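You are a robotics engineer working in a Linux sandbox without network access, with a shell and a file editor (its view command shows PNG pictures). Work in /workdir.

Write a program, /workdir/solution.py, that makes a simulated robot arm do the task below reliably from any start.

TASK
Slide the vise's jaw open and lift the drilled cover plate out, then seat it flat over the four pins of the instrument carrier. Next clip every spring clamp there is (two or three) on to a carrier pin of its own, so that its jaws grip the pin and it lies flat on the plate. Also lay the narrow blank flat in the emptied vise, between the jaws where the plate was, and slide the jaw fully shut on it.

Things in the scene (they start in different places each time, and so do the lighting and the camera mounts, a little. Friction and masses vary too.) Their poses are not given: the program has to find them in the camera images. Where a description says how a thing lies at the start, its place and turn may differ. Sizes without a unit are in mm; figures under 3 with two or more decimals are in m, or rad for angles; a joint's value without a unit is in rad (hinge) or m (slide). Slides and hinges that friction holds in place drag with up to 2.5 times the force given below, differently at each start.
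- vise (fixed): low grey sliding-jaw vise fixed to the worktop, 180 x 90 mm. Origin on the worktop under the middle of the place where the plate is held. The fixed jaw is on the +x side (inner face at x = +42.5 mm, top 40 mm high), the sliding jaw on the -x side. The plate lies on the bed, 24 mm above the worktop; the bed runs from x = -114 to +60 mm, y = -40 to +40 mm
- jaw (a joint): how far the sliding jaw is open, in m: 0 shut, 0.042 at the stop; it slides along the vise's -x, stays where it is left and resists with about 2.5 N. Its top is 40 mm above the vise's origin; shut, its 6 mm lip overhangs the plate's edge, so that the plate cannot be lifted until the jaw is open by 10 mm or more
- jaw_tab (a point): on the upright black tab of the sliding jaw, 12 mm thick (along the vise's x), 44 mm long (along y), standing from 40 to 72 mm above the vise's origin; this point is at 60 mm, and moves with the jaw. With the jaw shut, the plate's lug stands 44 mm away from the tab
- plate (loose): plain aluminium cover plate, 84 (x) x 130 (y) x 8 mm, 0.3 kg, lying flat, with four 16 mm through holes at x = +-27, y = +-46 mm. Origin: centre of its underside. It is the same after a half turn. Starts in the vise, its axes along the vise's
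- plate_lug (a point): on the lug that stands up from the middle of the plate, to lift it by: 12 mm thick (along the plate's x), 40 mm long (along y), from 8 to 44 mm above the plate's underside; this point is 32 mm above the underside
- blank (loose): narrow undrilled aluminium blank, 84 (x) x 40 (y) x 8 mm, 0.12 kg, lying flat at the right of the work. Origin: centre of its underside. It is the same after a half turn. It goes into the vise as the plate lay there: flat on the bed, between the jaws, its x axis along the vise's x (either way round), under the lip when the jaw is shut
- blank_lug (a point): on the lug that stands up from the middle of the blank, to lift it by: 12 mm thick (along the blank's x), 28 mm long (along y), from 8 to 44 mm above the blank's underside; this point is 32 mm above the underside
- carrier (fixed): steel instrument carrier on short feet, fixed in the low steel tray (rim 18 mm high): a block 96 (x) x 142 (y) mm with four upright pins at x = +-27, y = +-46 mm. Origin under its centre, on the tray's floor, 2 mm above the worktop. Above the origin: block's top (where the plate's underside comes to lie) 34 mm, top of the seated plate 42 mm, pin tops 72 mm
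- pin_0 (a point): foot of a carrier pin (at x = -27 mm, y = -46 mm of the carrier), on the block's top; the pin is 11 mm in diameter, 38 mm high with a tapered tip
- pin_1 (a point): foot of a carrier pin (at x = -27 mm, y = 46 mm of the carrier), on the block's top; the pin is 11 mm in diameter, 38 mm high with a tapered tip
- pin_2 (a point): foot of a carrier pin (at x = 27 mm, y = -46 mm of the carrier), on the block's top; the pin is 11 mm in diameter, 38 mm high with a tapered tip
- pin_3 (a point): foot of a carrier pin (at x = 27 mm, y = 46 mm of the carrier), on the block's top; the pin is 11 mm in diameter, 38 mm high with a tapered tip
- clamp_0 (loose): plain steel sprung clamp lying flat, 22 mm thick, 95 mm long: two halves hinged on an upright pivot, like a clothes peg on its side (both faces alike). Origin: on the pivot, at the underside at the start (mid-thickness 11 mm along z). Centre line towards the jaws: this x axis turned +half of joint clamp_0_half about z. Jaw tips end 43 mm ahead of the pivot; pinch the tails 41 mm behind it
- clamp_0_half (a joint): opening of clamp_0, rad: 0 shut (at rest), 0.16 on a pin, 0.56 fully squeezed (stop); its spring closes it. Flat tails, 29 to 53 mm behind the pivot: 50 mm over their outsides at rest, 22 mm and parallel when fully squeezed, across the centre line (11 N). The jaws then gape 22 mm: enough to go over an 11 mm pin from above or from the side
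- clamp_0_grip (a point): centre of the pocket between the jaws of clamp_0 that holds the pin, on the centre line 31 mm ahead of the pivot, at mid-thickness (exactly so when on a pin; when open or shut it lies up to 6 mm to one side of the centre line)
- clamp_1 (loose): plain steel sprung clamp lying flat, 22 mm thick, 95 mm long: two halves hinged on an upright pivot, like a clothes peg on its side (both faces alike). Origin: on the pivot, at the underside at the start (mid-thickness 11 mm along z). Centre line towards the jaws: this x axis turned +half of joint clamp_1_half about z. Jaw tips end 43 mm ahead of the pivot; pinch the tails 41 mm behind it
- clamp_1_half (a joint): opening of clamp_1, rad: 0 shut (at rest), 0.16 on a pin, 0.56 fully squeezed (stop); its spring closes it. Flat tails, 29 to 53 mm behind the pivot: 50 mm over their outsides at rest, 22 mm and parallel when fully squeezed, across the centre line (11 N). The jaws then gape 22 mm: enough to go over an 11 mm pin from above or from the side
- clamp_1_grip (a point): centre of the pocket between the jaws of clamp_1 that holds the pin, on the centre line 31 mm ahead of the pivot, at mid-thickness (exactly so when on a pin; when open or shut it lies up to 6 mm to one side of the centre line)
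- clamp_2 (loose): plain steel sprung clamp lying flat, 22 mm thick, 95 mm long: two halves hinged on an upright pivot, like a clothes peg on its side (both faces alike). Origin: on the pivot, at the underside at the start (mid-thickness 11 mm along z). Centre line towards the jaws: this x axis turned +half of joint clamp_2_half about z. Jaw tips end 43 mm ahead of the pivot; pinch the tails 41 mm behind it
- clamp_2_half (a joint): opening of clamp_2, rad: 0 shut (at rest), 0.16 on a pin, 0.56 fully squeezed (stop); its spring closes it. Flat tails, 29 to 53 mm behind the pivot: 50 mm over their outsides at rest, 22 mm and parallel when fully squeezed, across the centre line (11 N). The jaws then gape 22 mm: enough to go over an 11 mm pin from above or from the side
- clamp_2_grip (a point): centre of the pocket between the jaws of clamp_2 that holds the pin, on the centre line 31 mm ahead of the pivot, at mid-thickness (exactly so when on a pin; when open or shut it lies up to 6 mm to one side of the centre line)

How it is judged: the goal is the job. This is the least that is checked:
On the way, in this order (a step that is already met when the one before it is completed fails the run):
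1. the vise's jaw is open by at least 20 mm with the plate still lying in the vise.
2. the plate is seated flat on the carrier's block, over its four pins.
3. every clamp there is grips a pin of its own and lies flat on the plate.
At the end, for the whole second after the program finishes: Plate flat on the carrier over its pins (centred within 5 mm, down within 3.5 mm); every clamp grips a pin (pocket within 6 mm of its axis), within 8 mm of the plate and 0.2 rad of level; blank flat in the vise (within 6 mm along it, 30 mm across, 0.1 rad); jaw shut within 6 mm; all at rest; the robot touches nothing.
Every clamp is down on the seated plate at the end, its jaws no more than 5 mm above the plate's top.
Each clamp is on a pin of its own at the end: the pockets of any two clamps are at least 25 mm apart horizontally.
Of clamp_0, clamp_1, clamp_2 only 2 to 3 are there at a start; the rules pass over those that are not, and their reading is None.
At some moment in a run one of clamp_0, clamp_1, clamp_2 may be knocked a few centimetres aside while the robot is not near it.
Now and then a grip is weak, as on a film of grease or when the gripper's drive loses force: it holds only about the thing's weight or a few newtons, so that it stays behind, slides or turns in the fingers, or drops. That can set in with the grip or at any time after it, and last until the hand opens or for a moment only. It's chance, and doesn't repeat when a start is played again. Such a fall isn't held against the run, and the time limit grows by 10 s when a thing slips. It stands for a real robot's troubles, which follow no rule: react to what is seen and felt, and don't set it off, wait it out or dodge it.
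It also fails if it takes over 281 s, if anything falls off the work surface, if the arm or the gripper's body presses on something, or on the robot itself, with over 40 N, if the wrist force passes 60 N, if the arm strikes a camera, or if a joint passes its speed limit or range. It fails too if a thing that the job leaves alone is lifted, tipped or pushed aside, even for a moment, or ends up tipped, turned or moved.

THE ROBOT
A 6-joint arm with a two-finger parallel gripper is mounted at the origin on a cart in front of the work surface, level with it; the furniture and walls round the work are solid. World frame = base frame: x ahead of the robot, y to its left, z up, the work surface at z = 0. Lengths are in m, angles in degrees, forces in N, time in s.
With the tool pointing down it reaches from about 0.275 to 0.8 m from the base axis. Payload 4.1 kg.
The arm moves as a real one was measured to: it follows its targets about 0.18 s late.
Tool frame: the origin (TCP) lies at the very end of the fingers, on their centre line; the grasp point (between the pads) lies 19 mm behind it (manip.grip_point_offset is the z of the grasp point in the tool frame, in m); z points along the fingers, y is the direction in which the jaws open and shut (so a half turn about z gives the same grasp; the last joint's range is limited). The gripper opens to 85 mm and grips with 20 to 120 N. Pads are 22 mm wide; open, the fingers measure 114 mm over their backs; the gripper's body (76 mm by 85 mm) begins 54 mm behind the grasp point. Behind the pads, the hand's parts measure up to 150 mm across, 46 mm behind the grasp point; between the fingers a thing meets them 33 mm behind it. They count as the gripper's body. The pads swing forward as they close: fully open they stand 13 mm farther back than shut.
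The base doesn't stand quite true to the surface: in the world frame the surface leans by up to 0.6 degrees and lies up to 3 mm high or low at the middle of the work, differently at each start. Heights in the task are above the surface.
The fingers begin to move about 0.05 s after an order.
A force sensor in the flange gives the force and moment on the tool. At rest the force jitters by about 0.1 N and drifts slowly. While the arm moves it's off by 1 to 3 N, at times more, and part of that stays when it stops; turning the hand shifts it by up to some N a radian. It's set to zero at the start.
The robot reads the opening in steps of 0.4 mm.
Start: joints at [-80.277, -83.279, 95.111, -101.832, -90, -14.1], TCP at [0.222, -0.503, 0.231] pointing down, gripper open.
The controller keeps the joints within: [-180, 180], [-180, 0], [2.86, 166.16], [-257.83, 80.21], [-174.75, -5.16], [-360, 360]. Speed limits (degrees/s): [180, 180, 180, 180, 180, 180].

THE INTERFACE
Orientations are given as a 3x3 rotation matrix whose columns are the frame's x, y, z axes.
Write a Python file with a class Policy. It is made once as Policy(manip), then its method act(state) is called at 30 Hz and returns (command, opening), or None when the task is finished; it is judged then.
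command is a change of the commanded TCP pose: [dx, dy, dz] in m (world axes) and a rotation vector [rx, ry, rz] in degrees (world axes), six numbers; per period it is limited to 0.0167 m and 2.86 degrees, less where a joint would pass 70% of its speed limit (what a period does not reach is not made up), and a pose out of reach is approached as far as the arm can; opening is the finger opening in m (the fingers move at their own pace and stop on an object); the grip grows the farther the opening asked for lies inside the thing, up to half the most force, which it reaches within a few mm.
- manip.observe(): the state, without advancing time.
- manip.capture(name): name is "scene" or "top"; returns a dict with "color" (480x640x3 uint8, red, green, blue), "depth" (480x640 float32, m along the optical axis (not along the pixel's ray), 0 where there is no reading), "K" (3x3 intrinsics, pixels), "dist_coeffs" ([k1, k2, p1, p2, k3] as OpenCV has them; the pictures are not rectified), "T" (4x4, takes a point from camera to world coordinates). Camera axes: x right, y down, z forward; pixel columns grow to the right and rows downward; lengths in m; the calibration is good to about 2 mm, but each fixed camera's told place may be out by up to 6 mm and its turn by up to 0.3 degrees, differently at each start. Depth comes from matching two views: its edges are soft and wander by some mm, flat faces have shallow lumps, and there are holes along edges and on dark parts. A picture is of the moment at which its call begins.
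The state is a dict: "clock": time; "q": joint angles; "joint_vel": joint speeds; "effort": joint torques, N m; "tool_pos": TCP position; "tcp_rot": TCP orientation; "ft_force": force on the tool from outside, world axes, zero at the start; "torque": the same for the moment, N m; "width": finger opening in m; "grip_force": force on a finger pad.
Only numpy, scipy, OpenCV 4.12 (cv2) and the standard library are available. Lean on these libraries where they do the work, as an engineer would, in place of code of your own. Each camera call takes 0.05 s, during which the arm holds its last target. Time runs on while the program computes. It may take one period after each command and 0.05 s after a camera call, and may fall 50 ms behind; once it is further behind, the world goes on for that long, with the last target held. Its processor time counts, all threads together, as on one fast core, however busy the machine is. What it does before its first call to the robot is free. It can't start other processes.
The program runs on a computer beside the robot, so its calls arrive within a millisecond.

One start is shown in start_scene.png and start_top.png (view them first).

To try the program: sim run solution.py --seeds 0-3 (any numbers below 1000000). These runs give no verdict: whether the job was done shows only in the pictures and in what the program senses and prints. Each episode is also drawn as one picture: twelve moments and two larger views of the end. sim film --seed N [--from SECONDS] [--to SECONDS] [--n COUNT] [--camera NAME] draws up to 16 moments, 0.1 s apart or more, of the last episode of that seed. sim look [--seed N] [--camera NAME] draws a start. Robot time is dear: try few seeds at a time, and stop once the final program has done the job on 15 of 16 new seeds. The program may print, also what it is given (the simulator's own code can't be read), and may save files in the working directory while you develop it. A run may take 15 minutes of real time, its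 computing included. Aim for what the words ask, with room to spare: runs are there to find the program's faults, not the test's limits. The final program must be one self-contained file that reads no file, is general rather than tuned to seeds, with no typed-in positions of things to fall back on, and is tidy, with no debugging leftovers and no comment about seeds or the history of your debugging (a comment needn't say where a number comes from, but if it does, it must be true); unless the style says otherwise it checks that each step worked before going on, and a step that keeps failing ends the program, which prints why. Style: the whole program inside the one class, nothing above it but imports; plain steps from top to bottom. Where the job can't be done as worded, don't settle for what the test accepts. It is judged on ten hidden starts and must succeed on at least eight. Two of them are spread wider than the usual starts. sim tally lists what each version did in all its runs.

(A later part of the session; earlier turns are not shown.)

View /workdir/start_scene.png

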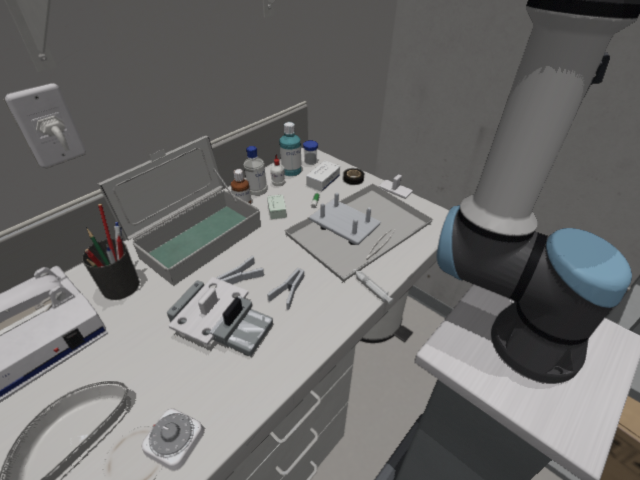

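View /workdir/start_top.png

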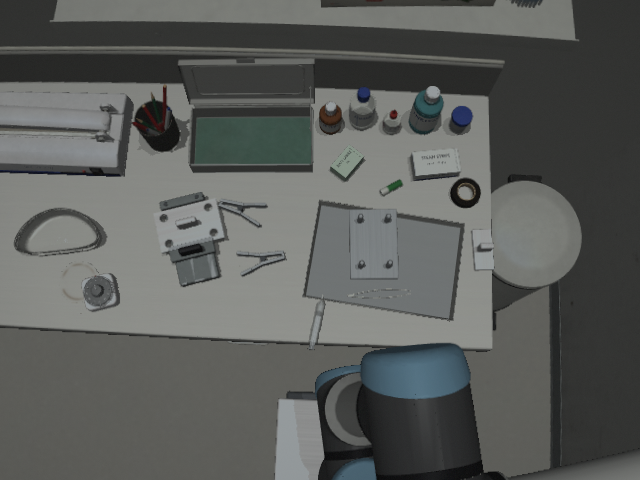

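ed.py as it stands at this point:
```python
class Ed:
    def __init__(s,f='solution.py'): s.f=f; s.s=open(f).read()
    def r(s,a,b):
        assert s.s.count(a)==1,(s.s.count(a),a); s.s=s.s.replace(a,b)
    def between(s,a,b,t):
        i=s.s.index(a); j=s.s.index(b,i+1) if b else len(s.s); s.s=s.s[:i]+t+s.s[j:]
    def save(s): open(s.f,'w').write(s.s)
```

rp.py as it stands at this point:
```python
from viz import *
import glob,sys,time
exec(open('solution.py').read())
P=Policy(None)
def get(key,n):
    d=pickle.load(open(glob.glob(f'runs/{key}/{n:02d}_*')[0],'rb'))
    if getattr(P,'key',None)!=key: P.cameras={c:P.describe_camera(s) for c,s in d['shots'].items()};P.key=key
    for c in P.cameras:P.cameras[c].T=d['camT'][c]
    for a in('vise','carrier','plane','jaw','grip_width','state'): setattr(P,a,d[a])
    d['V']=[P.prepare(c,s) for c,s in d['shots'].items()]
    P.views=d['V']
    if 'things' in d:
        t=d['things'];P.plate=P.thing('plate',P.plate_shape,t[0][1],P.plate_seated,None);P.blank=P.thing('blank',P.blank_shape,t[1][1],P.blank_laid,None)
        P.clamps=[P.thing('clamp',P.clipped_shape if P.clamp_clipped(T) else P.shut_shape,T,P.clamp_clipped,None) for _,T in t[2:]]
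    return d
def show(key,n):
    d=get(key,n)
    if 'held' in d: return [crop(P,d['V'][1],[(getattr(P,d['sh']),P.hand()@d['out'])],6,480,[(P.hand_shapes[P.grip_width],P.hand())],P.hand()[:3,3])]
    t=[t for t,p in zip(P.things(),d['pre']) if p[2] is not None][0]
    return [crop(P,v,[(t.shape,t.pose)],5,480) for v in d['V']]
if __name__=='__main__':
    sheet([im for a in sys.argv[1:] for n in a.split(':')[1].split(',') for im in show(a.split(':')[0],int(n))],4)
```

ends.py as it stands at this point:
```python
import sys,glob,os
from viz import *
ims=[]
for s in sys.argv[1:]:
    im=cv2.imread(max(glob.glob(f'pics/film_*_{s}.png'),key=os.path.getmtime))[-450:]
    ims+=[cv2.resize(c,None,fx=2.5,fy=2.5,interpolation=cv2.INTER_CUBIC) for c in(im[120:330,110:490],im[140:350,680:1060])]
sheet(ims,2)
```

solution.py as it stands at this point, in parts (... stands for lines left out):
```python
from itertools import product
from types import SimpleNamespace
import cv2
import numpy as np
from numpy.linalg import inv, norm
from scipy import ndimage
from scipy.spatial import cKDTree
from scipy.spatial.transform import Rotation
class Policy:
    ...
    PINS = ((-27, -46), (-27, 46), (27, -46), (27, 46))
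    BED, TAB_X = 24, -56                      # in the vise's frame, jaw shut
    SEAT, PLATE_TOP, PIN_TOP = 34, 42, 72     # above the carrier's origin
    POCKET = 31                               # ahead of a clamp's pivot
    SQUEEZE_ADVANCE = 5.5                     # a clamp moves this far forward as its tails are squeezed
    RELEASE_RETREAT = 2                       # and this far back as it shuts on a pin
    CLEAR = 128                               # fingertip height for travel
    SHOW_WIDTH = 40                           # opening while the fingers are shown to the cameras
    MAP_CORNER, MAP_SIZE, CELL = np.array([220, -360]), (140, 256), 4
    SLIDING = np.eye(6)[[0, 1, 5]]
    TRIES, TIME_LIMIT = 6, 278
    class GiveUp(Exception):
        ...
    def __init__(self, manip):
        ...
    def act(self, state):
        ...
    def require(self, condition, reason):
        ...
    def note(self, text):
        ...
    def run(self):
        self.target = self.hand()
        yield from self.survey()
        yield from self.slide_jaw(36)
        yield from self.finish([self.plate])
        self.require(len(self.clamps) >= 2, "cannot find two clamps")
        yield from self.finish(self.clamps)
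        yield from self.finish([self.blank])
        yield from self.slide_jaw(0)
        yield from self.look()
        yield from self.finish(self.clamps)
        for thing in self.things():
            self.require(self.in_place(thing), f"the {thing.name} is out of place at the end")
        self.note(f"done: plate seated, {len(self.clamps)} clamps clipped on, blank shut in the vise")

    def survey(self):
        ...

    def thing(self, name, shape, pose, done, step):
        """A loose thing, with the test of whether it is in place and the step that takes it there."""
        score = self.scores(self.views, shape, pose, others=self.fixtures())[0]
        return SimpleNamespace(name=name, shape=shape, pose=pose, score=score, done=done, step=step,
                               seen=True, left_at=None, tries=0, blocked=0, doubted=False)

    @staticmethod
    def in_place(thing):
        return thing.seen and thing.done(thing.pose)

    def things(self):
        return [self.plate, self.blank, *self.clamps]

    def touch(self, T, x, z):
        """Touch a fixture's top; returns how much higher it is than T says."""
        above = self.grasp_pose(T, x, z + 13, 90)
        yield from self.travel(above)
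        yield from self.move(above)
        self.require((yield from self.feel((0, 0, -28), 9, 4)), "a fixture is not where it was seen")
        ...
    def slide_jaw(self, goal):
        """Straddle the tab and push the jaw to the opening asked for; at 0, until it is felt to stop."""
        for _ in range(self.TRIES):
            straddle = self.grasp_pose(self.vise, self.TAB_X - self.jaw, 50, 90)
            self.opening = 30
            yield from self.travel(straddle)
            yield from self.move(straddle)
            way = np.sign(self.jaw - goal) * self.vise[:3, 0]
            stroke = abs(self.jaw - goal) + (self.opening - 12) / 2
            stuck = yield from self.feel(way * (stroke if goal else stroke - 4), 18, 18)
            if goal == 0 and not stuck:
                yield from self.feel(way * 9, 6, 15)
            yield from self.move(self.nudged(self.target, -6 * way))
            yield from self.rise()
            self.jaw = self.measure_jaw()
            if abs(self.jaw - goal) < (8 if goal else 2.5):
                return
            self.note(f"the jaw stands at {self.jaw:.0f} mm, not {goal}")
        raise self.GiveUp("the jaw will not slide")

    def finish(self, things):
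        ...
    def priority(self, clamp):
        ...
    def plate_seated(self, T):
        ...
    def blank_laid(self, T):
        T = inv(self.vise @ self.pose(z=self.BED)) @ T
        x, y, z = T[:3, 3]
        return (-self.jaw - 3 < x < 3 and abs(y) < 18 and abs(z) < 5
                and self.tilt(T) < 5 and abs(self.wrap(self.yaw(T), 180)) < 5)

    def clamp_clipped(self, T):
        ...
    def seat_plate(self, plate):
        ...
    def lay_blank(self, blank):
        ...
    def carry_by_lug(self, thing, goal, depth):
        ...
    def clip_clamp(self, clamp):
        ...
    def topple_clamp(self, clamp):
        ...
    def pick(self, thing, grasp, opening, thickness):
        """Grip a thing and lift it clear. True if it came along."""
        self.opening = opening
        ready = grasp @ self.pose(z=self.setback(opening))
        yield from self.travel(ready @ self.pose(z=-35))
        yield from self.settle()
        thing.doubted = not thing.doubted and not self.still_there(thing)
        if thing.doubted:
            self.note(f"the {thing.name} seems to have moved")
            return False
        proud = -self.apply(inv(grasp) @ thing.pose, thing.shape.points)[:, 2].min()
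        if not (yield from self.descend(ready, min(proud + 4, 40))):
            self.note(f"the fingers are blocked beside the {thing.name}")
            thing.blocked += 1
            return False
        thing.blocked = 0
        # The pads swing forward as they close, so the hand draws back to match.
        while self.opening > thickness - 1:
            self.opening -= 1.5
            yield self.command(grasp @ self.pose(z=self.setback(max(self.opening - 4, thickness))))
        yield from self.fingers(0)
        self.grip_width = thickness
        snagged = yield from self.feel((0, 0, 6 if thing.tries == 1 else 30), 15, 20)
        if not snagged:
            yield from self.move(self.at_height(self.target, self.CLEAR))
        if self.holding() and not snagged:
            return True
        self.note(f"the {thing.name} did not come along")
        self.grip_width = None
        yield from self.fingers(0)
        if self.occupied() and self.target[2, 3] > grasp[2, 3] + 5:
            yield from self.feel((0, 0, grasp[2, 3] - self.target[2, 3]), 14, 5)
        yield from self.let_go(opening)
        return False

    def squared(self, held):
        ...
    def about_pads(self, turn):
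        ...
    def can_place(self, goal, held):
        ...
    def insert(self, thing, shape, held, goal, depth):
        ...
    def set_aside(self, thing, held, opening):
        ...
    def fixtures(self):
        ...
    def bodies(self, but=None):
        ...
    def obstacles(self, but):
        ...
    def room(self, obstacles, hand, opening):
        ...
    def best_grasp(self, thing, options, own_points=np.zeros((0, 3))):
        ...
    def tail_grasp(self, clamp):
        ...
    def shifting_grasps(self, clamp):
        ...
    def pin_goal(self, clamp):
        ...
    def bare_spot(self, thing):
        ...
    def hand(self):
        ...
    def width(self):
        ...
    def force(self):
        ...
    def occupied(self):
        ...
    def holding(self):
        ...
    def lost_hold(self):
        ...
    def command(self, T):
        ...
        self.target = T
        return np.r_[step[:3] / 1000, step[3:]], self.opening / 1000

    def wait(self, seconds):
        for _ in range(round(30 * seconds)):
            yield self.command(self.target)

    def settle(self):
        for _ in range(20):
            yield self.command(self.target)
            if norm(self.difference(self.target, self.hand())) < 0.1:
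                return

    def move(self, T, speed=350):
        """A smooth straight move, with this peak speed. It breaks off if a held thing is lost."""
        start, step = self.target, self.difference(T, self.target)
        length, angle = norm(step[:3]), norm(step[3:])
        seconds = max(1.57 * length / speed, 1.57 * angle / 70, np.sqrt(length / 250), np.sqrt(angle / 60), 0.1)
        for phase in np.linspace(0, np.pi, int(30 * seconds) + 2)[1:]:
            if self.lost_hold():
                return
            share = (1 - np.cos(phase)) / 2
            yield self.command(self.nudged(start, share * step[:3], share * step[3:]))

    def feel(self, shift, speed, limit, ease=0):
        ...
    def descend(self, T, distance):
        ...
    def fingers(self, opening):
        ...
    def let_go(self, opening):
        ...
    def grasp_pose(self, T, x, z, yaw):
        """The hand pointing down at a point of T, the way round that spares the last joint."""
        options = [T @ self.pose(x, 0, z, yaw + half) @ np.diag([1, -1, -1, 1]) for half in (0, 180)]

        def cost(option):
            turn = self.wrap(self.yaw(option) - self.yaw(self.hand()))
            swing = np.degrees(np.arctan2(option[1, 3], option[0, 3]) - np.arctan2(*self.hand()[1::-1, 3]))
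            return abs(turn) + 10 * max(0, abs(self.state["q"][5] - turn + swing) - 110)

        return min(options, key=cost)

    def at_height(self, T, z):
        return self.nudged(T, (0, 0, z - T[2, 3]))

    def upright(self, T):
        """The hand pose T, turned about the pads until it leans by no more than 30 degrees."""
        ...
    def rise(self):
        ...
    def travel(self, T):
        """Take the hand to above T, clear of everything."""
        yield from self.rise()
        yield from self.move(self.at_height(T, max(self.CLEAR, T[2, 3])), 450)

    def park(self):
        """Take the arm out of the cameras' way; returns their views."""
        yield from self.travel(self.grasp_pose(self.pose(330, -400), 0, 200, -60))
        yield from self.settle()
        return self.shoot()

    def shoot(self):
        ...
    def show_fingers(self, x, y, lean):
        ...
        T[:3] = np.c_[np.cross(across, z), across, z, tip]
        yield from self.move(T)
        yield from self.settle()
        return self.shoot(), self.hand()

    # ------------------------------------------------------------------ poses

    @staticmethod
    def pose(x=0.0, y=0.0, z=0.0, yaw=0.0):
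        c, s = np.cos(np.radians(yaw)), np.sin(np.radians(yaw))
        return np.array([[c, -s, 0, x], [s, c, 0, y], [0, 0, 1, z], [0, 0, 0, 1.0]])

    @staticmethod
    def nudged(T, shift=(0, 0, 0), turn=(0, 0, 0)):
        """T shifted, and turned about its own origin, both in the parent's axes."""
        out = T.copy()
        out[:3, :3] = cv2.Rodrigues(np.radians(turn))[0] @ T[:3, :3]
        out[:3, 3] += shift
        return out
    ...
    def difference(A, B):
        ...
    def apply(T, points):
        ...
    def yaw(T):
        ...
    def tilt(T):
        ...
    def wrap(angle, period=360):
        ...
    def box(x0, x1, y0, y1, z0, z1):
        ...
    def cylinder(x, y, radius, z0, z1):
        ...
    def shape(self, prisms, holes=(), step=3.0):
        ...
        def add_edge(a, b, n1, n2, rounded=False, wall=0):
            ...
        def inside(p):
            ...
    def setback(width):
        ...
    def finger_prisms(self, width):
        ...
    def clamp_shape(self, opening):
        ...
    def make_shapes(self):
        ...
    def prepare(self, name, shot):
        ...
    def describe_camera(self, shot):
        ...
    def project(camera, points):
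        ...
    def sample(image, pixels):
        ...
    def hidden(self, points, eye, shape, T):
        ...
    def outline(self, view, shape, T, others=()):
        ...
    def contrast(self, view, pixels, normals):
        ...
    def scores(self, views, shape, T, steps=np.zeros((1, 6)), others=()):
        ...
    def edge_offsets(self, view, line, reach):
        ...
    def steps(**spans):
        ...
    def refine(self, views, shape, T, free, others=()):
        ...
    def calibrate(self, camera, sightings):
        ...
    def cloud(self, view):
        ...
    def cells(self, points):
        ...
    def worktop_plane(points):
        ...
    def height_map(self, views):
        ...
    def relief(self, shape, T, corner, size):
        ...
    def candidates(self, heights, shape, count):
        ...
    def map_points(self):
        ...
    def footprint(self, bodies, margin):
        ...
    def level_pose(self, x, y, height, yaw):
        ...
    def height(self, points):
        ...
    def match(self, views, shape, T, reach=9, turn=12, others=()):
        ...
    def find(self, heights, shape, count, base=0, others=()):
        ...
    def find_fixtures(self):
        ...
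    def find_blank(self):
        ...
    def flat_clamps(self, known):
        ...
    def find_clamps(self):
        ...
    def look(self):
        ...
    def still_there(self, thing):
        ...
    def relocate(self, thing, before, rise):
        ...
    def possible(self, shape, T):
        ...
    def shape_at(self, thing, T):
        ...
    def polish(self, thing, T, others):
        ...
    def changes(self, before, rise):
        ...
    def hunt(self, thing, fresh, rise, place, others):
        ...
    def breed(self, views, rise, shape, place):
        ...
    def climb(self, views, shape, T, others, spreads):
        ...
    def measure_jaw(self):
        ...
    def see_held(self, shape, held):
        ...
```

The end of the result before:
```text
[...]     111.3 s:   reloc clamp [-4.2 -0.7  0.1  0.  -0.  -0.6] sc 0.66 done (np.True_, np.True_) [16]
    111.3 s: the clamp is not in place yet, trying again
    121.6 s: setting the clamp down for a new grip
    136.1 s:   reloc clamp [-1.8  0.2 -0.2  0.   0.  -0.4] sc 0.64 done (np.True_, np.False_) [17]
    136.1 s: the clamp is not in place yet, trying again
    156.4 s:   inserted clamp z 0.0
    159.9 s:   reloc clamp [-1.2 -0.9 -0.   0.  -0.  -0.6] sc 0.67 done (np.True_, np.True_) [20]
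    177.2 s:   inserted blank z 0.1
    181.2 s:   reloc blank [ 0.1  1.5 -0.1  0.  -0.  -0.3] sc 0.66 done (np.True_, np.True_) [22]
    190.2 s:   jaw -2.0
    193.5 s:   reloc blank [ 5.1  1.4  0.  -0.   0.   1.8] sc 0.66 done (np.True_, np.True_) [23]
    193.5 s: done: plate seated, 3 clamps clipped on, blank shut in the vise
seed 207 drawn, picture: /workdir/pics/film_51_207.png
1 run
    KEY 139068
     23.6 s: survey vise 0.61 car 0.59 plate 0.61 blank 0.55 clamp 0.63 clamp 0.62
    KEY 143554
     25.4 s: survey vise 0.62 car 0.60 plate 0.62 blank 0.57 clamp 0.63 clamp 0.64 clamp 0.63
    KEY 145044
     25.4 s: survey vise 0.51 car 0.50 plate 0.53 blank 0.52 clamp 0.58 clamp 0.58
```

```bash
cd /workdir; export OPENBLAS_NUM_THREADS=1; python3 - <<'E'
from ed import Ed
e=Ed()
e.r("        self.opening = self.SHOW_WIDTH\n","        self.opening, self.score_gain = self.SHOW_WIDTH, 1\n")
e.r("        return total / weight","        return self.score_gain * total / weight")
e.r("pictures, 0 to 1, for small","pictures, about 0 to 1, for small")
e.r('''        self.find_fixtures()

        self.jaw = 0''','''        self.find_fixtures()
        # Flat light weakens all edges; how clearly the vise shows says how much to make up for that.
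        self.score_gain = max(1, 0.62 / self.scores(views, self.loaded_shape, self.vise)[0]) ** 0.75

        self.jaw = 0''')
e.r("vises[0][1] > 0.38","vises[0][1] > 0.3"); e.r("carriers[0][1] > 0.33","carriers[0][1] > 0.28"); e.r("score > 0.33,","score > 0.28,")
e.save()
E
cat > t14.py <<'E'
from rp import *
for k in sys.argv[1:]:
  for g in (1,.55):
    d=get(k,7);old=[P.vise,P.carrier,P.blank.pose];n=len(P.clamps)
    P.views=[P.prepare(c,{**s,'color':(130+g*(s['color']-130.)).round()}) for c,s in d['shots'].items()]
    P.score_gain=1;P.heights,_=P.height_map(P.views);P.find_fixtures();v=P.scores(P.views,P.loaded_shape,P.vise)[0];P.score_gain=max(1,.62/v)**.75
    b=P.find_blank();P.clamps=[];P.find_clamps()
    f=P.find(P.heights*~P.footprint(P.bodies(),6),P.shut_shape,20,others=P.bodies())
    print(k,g,'vise %.2f'%v,'shift',np.array([norm((a-c)[:2,3]) for a,c in zip(old,[P.vise,P.carrier,b])]),'blank',P.scores(P.views,P.blank_shape,b),n,np.array([c.score for c in P.clamps]),'false in/out %.2f %.2f'%(max([0]+[s for T,s in f if P.carrier[1,3]<T[1,3]<P.vise[1,3]]),f[0][1]))
E
awk 'length>120' solution.py; ls runs | xargs -n4 -P4 python3 t14.py
```

```text
182192 1 vise 0.63 shift [0.08 0.86 0.82] blank [0.59] 3 [0.68 0.68 0.65] false in/out 0.33 0.42
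182192 0.55 vise 0.54 shift [0.09 0.79 0.81] blank [0.56] 3 [0.66 0.66 0.63] false in/out 0.30 0.38
183261 1 vise 0.64 shift [0.04 1.34 0.77] blank [0.57] 2 [0.68 0.65] false in/out 0.36 0.39
183261 0.55 vise 0.55 shift [0.06 0.06 0.66] blank [0.53] 2 [0.64 0.6 ] false in/out 0.32 0.36
139068 1 vise 0.61 shift [0. 0. 0.] blank [0.56] 2 [0.64 0.63] false in/out 0.35 0.37
139068 0.55 vise 0.50 shift [0.02 0.07 0.09] blank [0.53] 2 [0.62 0.6 ] false in/out 0.32 0.33
143554 1 vise 0.62 shift [0. 0. 0.] blank [0.57] 3 [0.63 0.64 0.63] false in/out 0.38 0.43
143554 0.55 vise 0.52 shift [0.06 0.07 0.08] blank [0.54] 3 [0.61 0.62 0.6 ] false in/out 0.35 0.40
145044 1 vise 0.51 shift [0. 0. 0.] blank [0.61] 2 [0.67 0.67] false in/out 0.41 0.41
145044 0.55 vise 0.40 shift [0.12 0.11 0.05] blank [0.57] 2 [0.63 0.63] false in/out 0.38 0.38
148960 1 vise 0.66 shift [0.02 0.79 0.86] blank [0.5] 3 [0.7  0.69 0.67] false in/out 0.35 0.42
148960 0.55 vise 0.58 shift [0.02 0.81 0.86] blank [0.44] 3 [0.65 0.64 0.62] false in/out 0.30 0.38
160028 1 vise 0.66 shift [0. 0. 0.] blank [0.59] 2 [0.67 0.65] false in/out 0.34 0.43
160028 0.55 vise 0.56 shift [0.01 0.08 0.03] blank [0.54] 2 [0.62 0.6 ] false in/out 0.30 0.38
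166303 1 vise 0.61 shift [0.04 0.95 0.21] blank [0.59] 3 [0.66 0.65 0.65] false in/out 0.36 0.46
166303 0.55 vise 0.51 shift [0.06 0.92 0.2 ] blank [0.56] 3 [0.64 0.63 0.62] false in/out 0.33 0.42
167114 1 vise 0.63 shift [0. 0. 0.] blank [0.62] 2 [0.69 0.66] false in/out 0.39 0.46
167114 0.55 vise 0.54 shift [0.01 0.08 0.09] blank [0.59] 2 [0.66 0.63] false in/out 0.36 0.43
170696 1 vise 0.59 shift [0.12 0.02 0.  ] blank [0.58] 2 [0.66 0.62] false in/out 0.35 0.40
170696 0.55 vise 0.49 shift [0.13 0.16 0.11] blank [0.56] 2 [0.64 0.59] false in/out 0.32 0.38
149714 1 vise 0.60 shift [0. 0. 0.] blank [0.62] 3 [0.66 0.66 0.65] false in/out 0.37 0.40
149714 0.55 vise 0.51 shift [0.05 0.08 0.03] blank [0.6] 3 [0.64 0.64 0.63] false in/out 0.34 0.39
152331 1 vise 0.65 shift [0. 0. 0.] blank [0.62] 3 [0.67 0.62 0.62] false in/out 0.33 0.37
152331 0.55 vise 0.56 shift [0.03 0.02 0.03] blank [0.58] 3 [0.63 0.57 0.56] false in/out 0.29 0.34
155530 1 vise 0.61 shift [0. 0. 0.] blank [0.62] 3 [0.69 0.67 0.66] false in/out 0.40 0.48
155530 0.55 vise 0.52 shift [0.09 0.05 0.04] blank [0.6] 3 [0.68 0.65 0.64] false in/out 0.36 0.46
155946 1 vise 0.63 shift [0.19 1.27 0.73] blank [0.54] 3 [0.67 0.65 0.65] false in/out 0.32 0.43
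155946 0.55 vise 0.53 shift [0.2  1.25 0.74] blank [0.5] 3 [0.65 0.63 0.63] false in/out 0.31 0.40
```

```bash
cd /workdir; sed -i 's/(0.52 if self.carrier\(.*\) else 0.58)/(0.5 if self.carrier\1 else 0.56)/' solution.py; grep -n "0.5 if" solution.py; md5sum solution.py; sim run solution.py --seeds 300-303 | grep -v drawn; python3 ends.py 300 301 302 303; mv a.png b.png; sim run solution.py --seeds 304-307 | grep -v drawn; python3 ends.py 304 305 306 307
```

View /workdir/b.png

View /workdir/a.png

```text
961:                if score > (0.5 if self.carrier[1, 3] < T[1, 3] < self.vise[1, 3] else 0.56)]
ad2d9d568d00d5c01b38a908e007929c  solution.py
seed 300: ran (139.24 s, 11.18 s of it while the program computed)
  peaks (forces smoothed over 0.04 s; joint_speed as a share of its limit): {'wrist_N': 29.75, 'joint_speed': 0.66}
  printed:
    136.6 s: done: plate seated, 2 clamps clipped on, blank shut in the vise
seed 301: ran (144.26 s, 11.32 s of it while the program computed)
  peaks (forces smoothed over 0.04 s; joint_speed as a share of its limit): {'wrist_N': 28.53, 'joint_speed': 0.51}
  printed:
    Gave up: the blank is out of place at the end.
seed 302: ran (156.17 s, 8.44 s of it while the program computed)
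  peaks (forces smoothed over 0.04 s; joint_speed as a share of its limit): {'wrist_N': 30.11, 'joint_speed': 0.57}
  printed:
    154.7 s: done: plate seated, 3 clamps clipped on, blank shut in the vise
seed 303: ran (158.67 s, 6.97 s of it while the program computed)
  peaks (forces smoothed over 0.04 s; joint_speed as a share of its limit): {'wrist_N': 31.05, 'joint_speed': 0.66}
  printed:
    157.2 s: done: plate seated, 3 clamps clipped on, blank shut in the vise
4 run
seed 304: ran (167.57 s, 12.31 s of it while the program computed)
  peaks (forces smoothed over 0.04 s; joint_speed as a share of its limit): {'wrist_N': 30.98, 'joint_speed': 0.63}
  printed:
    166.1 s: done: plate seated, 3 clamps clipped on, blank shut in the vise
seed 305: ran (139.46 s, 11.26 s of it while the program computed)
  peaks (forces smoothed over 0.04 s; joint_speed as a share of its limit): {'wrist_N': 32.15, 'joint_speed': 0.66}
  printed:
    137.2 s: done: plate seated, 2 clamps clipped on, blank shut in the vise
seed 306: ran (143.83 s, 15.33 s of it while the program computed)
  peaks (forces smoothed over 0.04 s; joint_speed as a share of its limit): {'wrist_N': 25.9, 'joint_speed': 0.69}
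  printed:
     88.5 s: the fingers are blocked beside the clamp
     92.3 s: the clamp is not in place yet, trying again
     98.2 s: the fingers are blocked beside the clamp
    102.0 s: the clamp is not in place yet, trying again
    107.8 s: the fingers are blocked beside the clamp
    111.6 s: the clamp is not in place yet, trying again
    117.7 s: the fingers are blocked beside the clamp
    121.4 s: the clamp is not in place yet, trying again
    127.8 s: the fingers are blocked beside the clamp
    131.5 s: the clamp is not in place yet, trying again
    137.7 s: the fingers are blocked beside the clamp
    Gave up: the clamp is not in place after 6 tries.
seed 307: ran (142.52 s, 10.06 s of it while the program computed)
  peaks (forces smoothed over 0.04 s; joint_speed as a share of its limit): {'wrist_N': 31.09, 'joint_speed': 0.5}
  printed:
    140.3 s: done: plate seated, 2 clamps clipped on, blank shut in the vise
4 run
```

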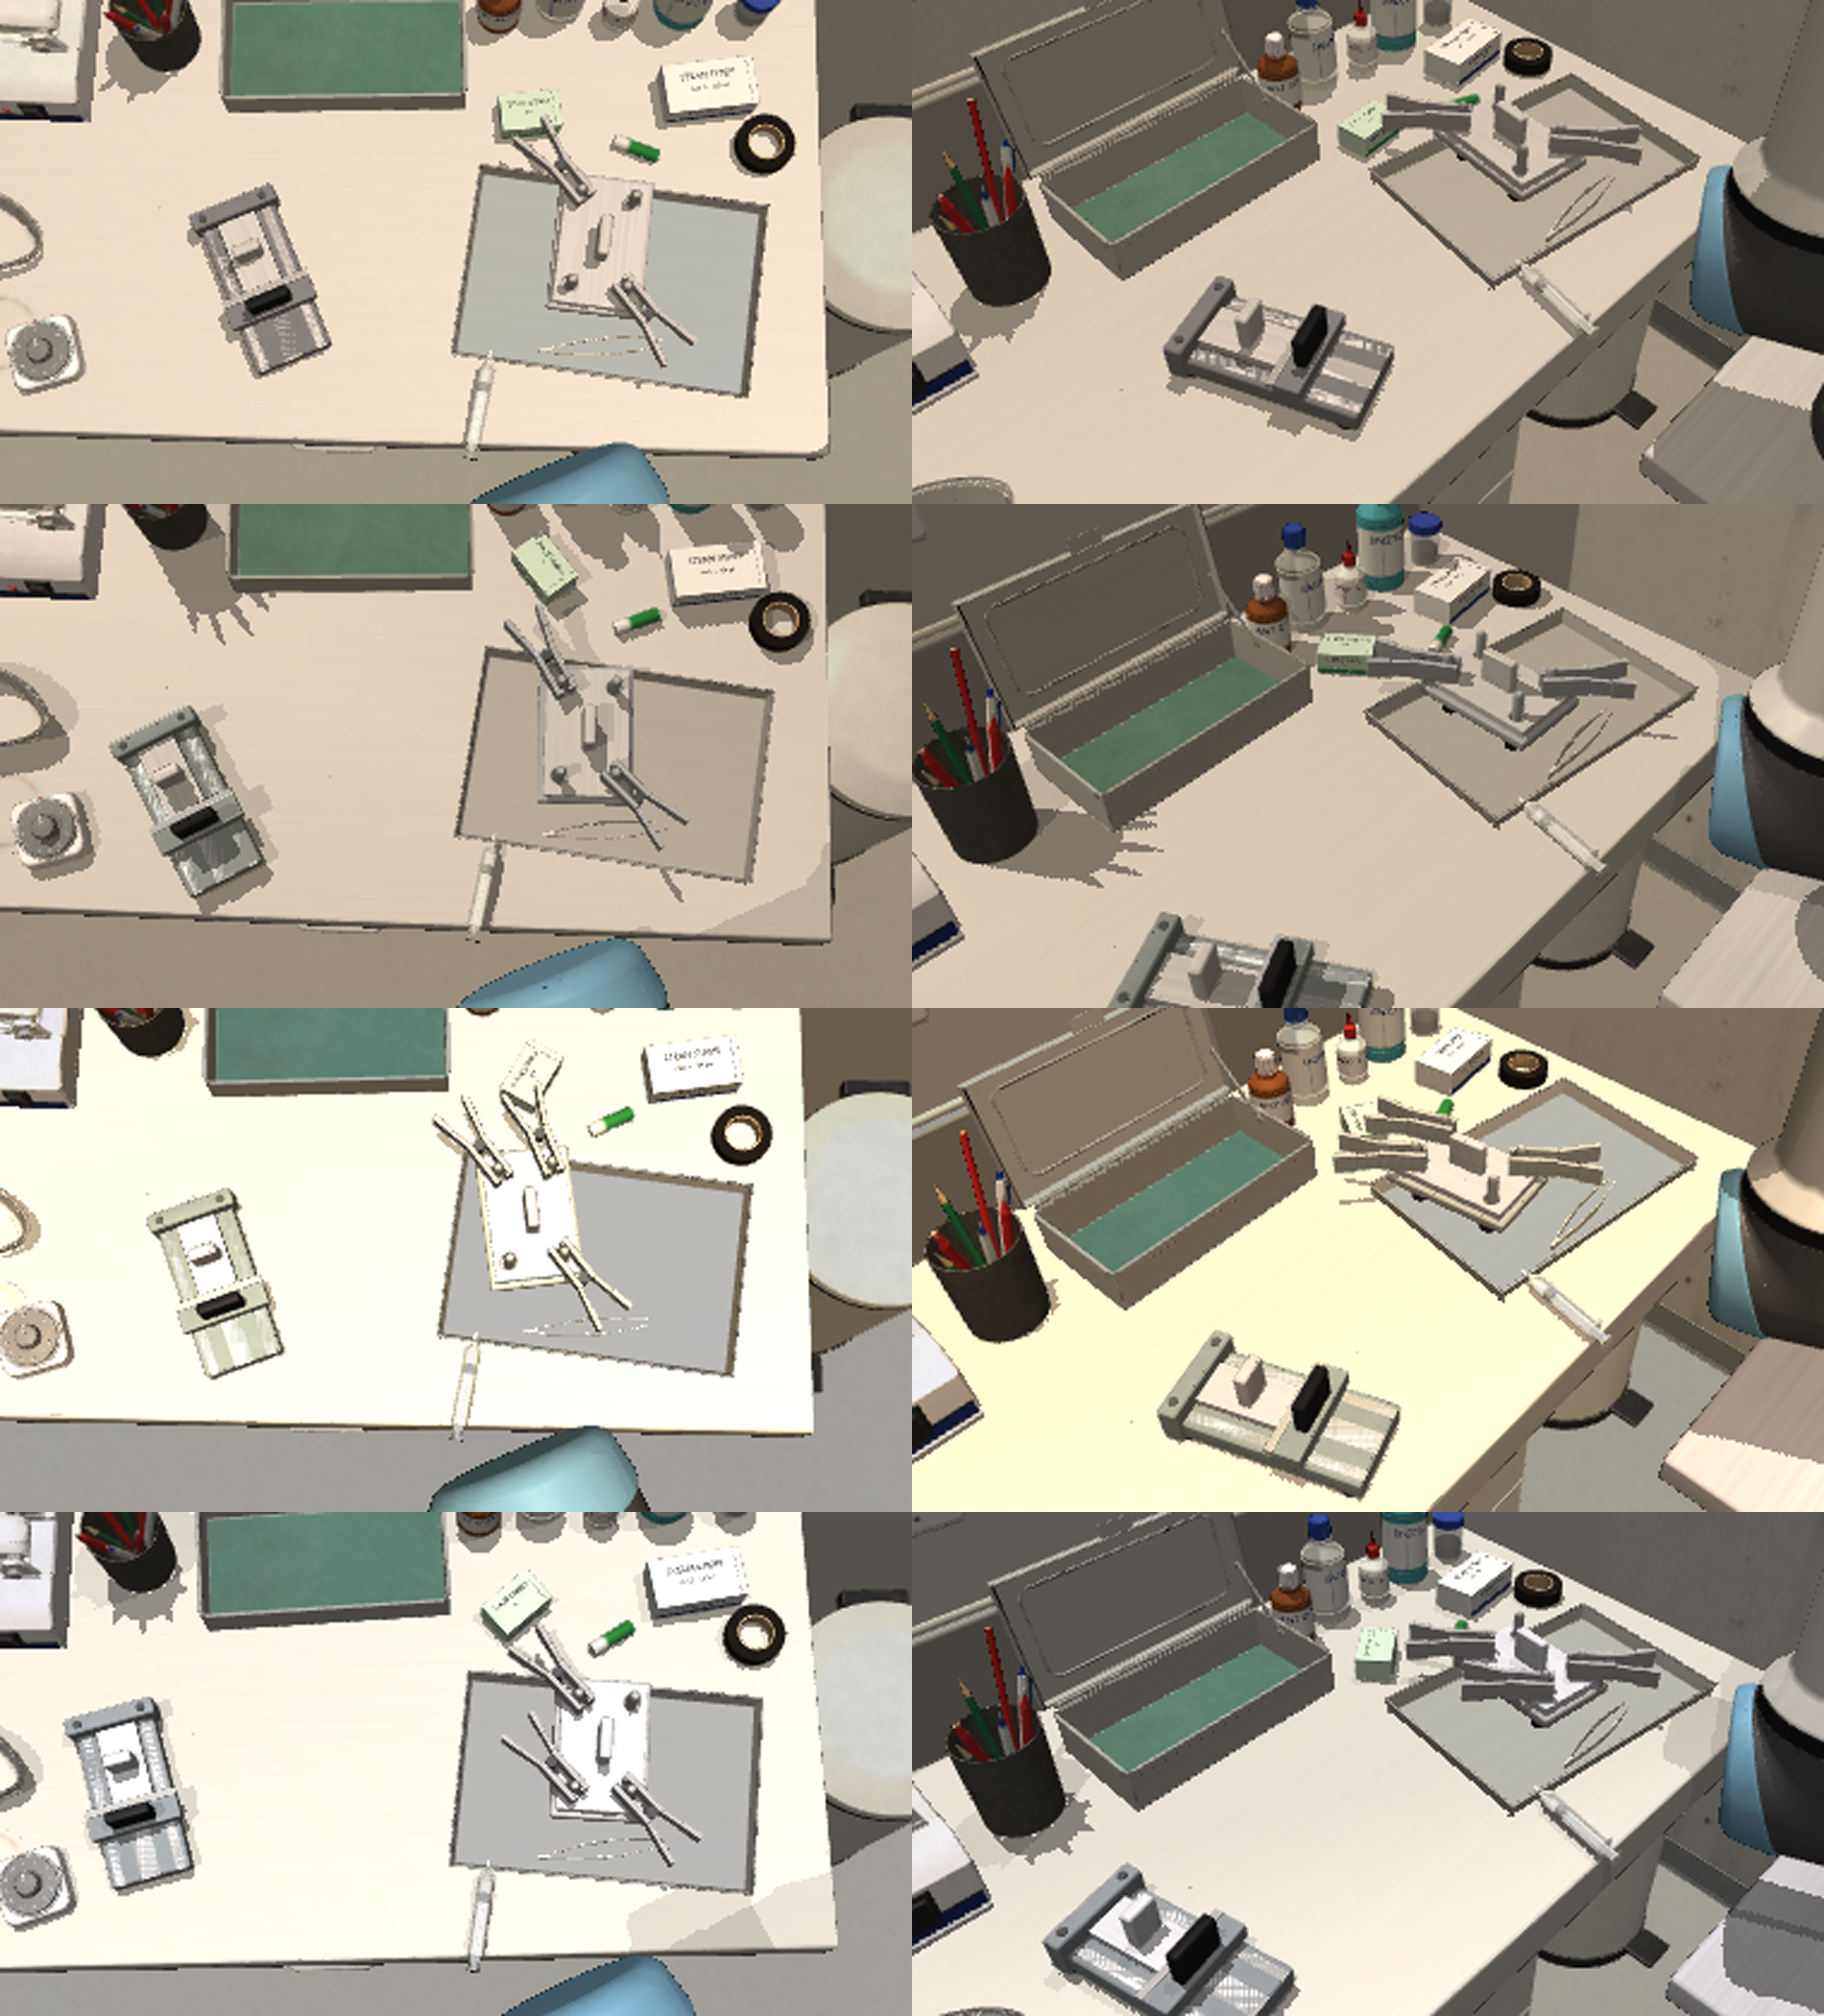

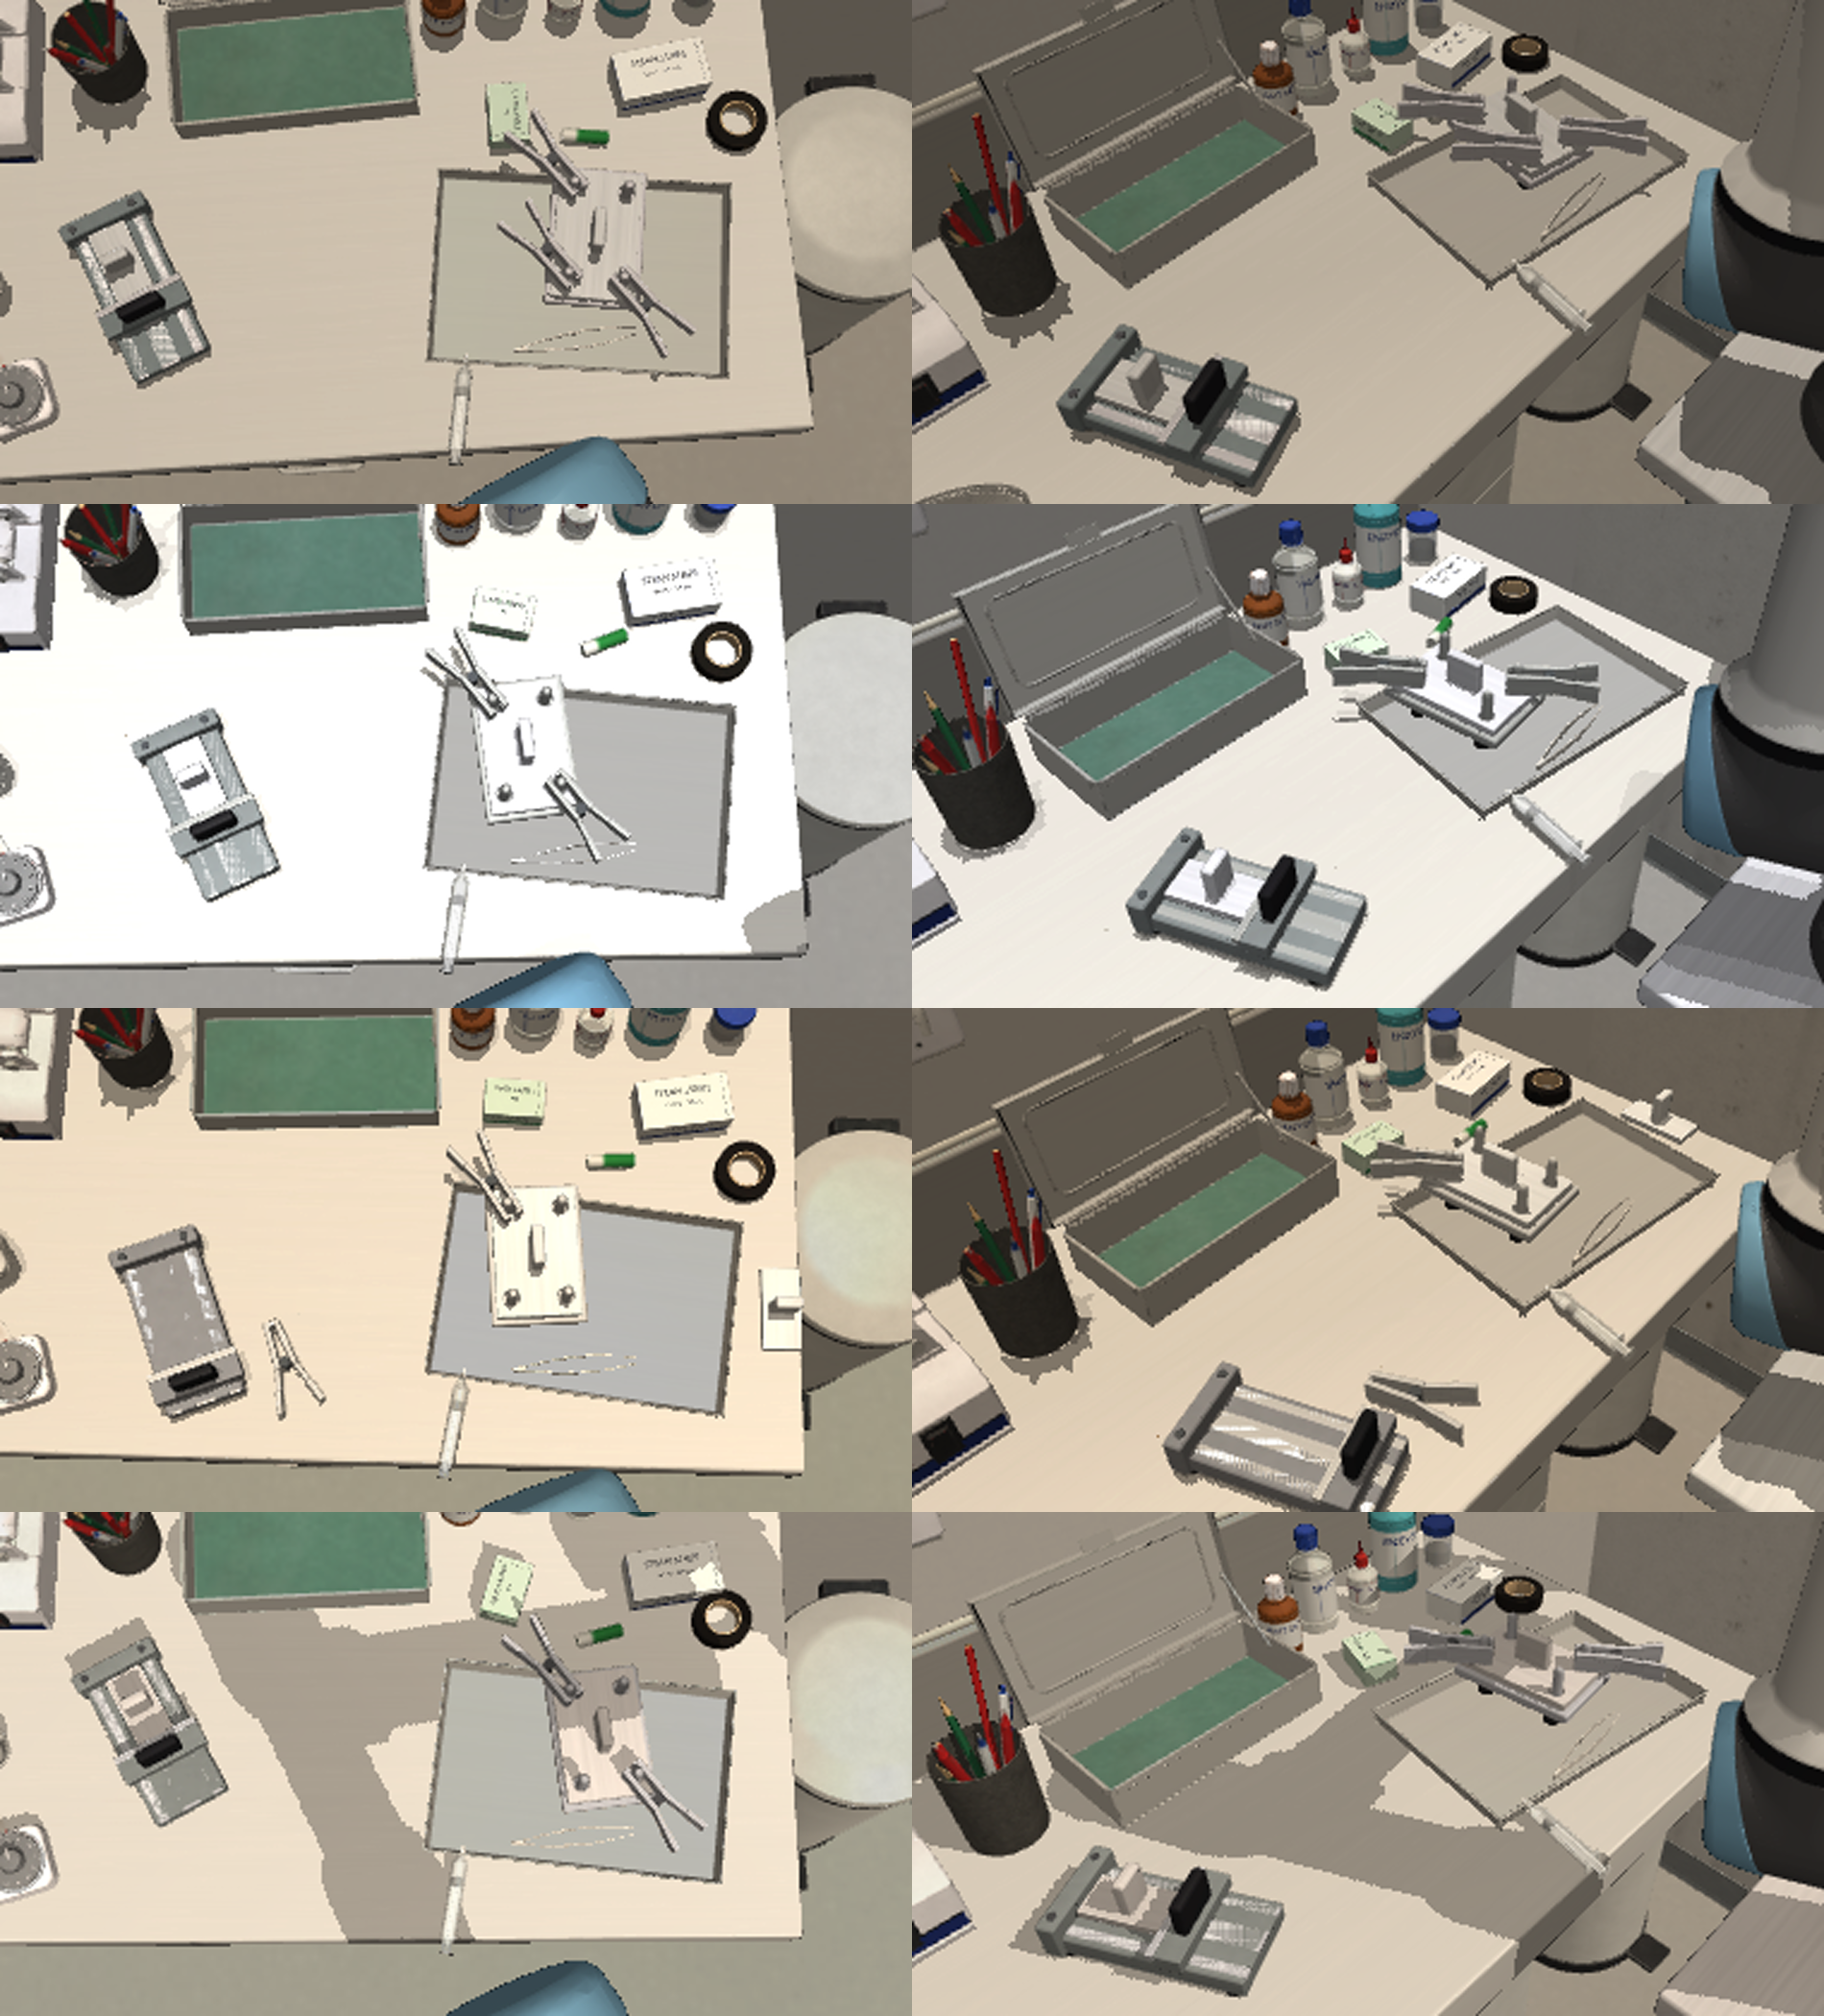

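```bash
cd /workdir; export OPENBLAS_NUM_THREADS=1; cat >> devtail.py <<'E'
    def descend(s,T,d):
        r=yield from super().descend(T,d)
        if not r: s.note('  blocked %.1f above, at %s q %s forces %s'%(s.target[2,3]-T[2,3],s.hand()[:3,3]-s.target[:3,3],s.state['q'],np.array(s.hist[-24::3])-s.hist[-30]))
        return r
E
cat solution.py devtail.py - > sv.py <<'E'
class Policy(Policy):
    def run(s):
        s.target=s.hand(); yield from s.survey(); print(s.plane*1e3,[c.pose[:3,3] for c in s.clamps])
        c=min(s.clamps,key=lambda c:c.pose[0,3]); _,g,o=s.tail_grasp(c); print((yield from s.pick(c,g,o,20)))
E
sim film --seed 306 --from 87.6 --to 88.5 --n 2 --camera scene | awk '{print $2}' | xargs -I{} cp {} b.png;  sim run sv.py --seeds 306
```

View /workdir/b.png

```text
seed 306: ran (39.47 s, 4.07 s of it while the program computed)
  peaks (forces smoothed over 0.04 s; joint_speed as a share of its limit): {'wrist_N': 24.61, 'joint_speed': 0.42}
  printed:
    KEY 167107
     18.4 s:   touch 1.1
     18.5 s:   FORCE 29
     18.9 s:   FORCE 29
     24.1 s:   touch 2.0
     24.1 s: survey vise 0.62 car 0.65 plate 0.66 blank 0.64 clamp 0.68 clamp 0.64
    [   3.4   10.6 -238.1] [array([503.6, 282.4,   4.4]), array([351.7, 260. ,   3.7])]
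    True
seed 306 drawn, picture: /workdir/pics/film_63_306.png
1 run
```

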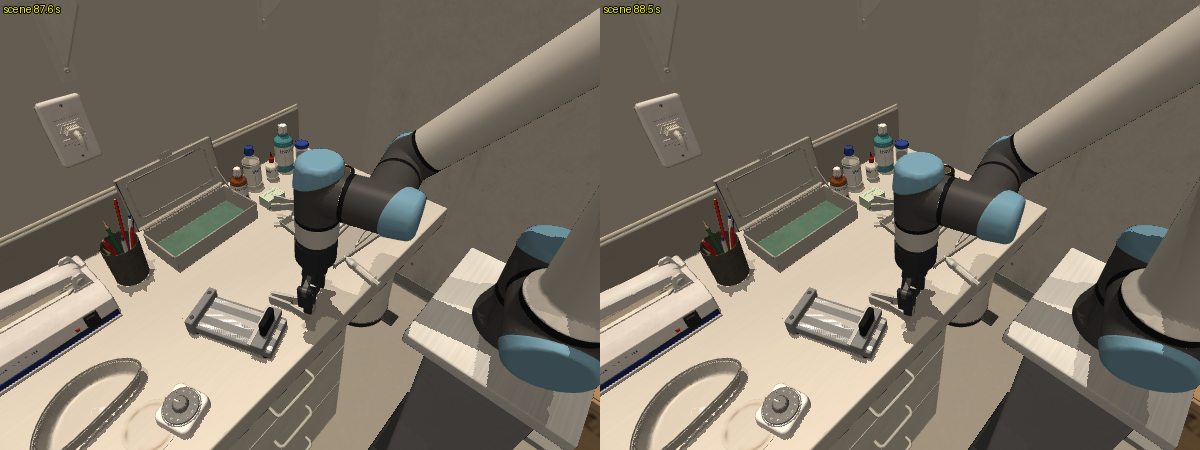

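```bash
cd /workdir; python3 - <<'E'
from ed import Ed
e=Ed()
e.between("    def settle","    def move",'''    def settle(self):
        """Wait for the arm to arrive. If it stops short in free air, commands were clipped: make up for them."""
        for _ in range(25):
            yield self.command(self.target)
            if norm(self.difference(self.target, self.hand())) < 0.1:
                return
        if self.target[2, 3] > 90:
            goal, self.target = self.target, self.hand()
            yield from self.move(goal)
            yield from self.wait(0.4)

''')
e.r('''T[2, 3])), 450)
''','''T[2, 3])), 450)
        yield from self.settle()
''')
e.r('''0, 200, -60))
        yield from self.settle()
''','''0, 200, -60))
''')
e.r('''ready @ self.pose(z=-35))
        yield from self.settle()
''','''ready @ self.pose(z=-35))
''')
e.r('''        yield from self.slide_jaw(0)
''','''        yield from self.slide_jaw(0)
        self.blank.left_at = self.vise @ self.pose(0, (inv(self.vise) @ self.blank.pose)[1, 3], self.BED)
''')
e.r("return (-self.jaw - 3 < x < 3","return (-self.jaw - 3.5 < x < 3.5")
e.r("self.jaw = self.measure_jaw()","self.jaw = max(0, self.measure_jaw())")
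e.save()
E
cat >> devtail.py <<'E'
    def settle(s):
        for i,c in enumerate(super().settle()):
            if i==24: s.note('  OFF %s z %.0f'%(s.difference(s.target,s.hand()),s.target[2,3]))
            yield c
E
cat solution.py devtail.py > dev.py; sim run dev.py --seeds 306 | grep -v "FORCE [23]"
```

```text
seed 306: ran (143.15 s, 7.35 s of it while the program computed)
  peaks (forces smoothed over 0.04 s; joint_speed as a share of its limit): {'wrist_N': 29.93, 'joint_speed': 0.69}
  printed:
    KEY 167107
     19.0 s:   touch 1.1
     25.2 s:   touch 2.0
     25.2 s: survey vise 0.62 car 0.65 plate 0.66 blank 0.64 clamp 0.68 clamp 0.64
     34.5 s:   jaw 34.5
     41.3 s:   OFF [-0.   0.  -0.1  0.   0.  -0. ] z 43
     45.0 s:   OFF [ 0.2 -0.   0.2 -0.  -0.   0. ] z 128
     52.0 s:   inserted plate z 0.4
     55.0 s:   OFF [-0.2  0.  -0.2  0.   0.  -0. ] z 200
     55.6 s:   reloc plate [-1.  -0.8 -0.3 -0.   0.  -0.3] sc 0.71 done (np.True_, np.True_) [9]
     76.5 s:   OFF [-0.1 -0.  -0.2 -0.   0.  -0. ] z 48
     77.4 s:   inserted clamp z -1.1
     80.7 s:   reloc clamp [ 1.6 -1.7  1.2  0.   0.   2.6] sc 0.65 done (np.True_, np.True_) [12]
     84.8 s:   OFF [-0.7 15.7 -1.7  0.   0.  -2.4] z 128
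     94.2 s:   held [ 4.5  0.  -0.   0.  -0.   0. ] [14]
     99.7 s:   OFF [-0.1  0.1 -0.1  0.   0.   0. ] z 47
    100.6 s:   inserted clamp z -0.7
    103.9 s:   reloc clamp [-4.5 -0.   0.7 -0.  -0.   0.1] sc 0.68 done (np.True_, np.True_) [15]
    111.8 s:   OFF [ 0.   0.  -0.1  0.  -0.   0. ] z 13
    116.7 s:   OFF [ 0.1  0.   0.1  0.  -0.  -0. ] z 128
    122.9 s:   inserted blank z -0.2
    127.2 s:   OFF [-0.1 -0.  -0.1 -0.   0.  -0. ] z 200
    127.7 s:   reloc blank [ 0.5  0.7  0.2 -0.  -0.  -0.3] sc 0.66 done (np.True_, np.True_) [17]
    135.8 s:   OFF [ 0.5  0.   0.2  0.  -0.1 -0. ] z 55
    137.9 s:   jaw -1.5
    141.2 s:   reloc blank [-0.5  0.7 -0.  -0.  -0.   0.4] sc 0.65 done (np.True_, np.True_) [18]
    141.2 s: done: plate seated, 2 clamps clipped on, blank shut in the vise
seed 306 drawn, picture: /workdir/pics/film_64_306.png
1 run
```

```bash
cd /workdir; python3 - <<'E'
from ed import Ed
e=Ed()
e.between("        for _ in range(25):","            goal, self.target",'''        for _ in range(22):
            yield self.command(self.target)
            miss = norm(self.difference(self.target, self.hand()))
            if miss < 0.15:
                return
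        if miss > 0.8 and self.target[2, 3] > 90:
''')
e.r('''        seconds = max(1.57 * length / speed, 1.57 * angle / 70, np.sqrt(length / 250), np.sqrt(angle / 60), 0.1)
''','''        last_joint = angle + 1.35 * abs(self.swing(start, T))
        seconds = max(np.pi / 2 * max(length / speed, angle / 70, last_joint / 112),
                      np.sqrt(length / 250), np.sqrt(angle / 60), 0.1)
''')
e.between("            swing = np.degrees(np.arctan2(option","\n        return min(options, key=cost)",'''            return abs(turn) + 10 * max(0, abs(self.state["q"][5] - turn + self.swing(self.hand(), option)) - 110)
''')
e.r('''    @staticmethod
    def tilt(''','''    @staticmethod
    def swing(A, B):
        """The angle about the robot's base from A to B."""
        return np.degrees(np.arctan2(B[1, 3], B[0, 3]) - np.arctan2(A[1, 3], A[0, 3]))

    @staticmethod
    def tilt(''')
e.save()
E
awk 'length>120' solution.py; md5sum solution.py; sim run solution.py --seeds 400-403 | grep -v drawn; python3 ends.py 400 401 402 403; mv a.png b.png; sim run solution.py --seeds 404-407 | grep -v drawn; python3 ends.py 404 405 406 407
```

View /workdir/b.png

View /workdir/a.png

```text
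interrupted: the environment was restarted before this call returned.
```

```text
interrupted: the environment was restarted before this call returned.
```

```text
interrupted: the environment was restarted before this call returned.
```

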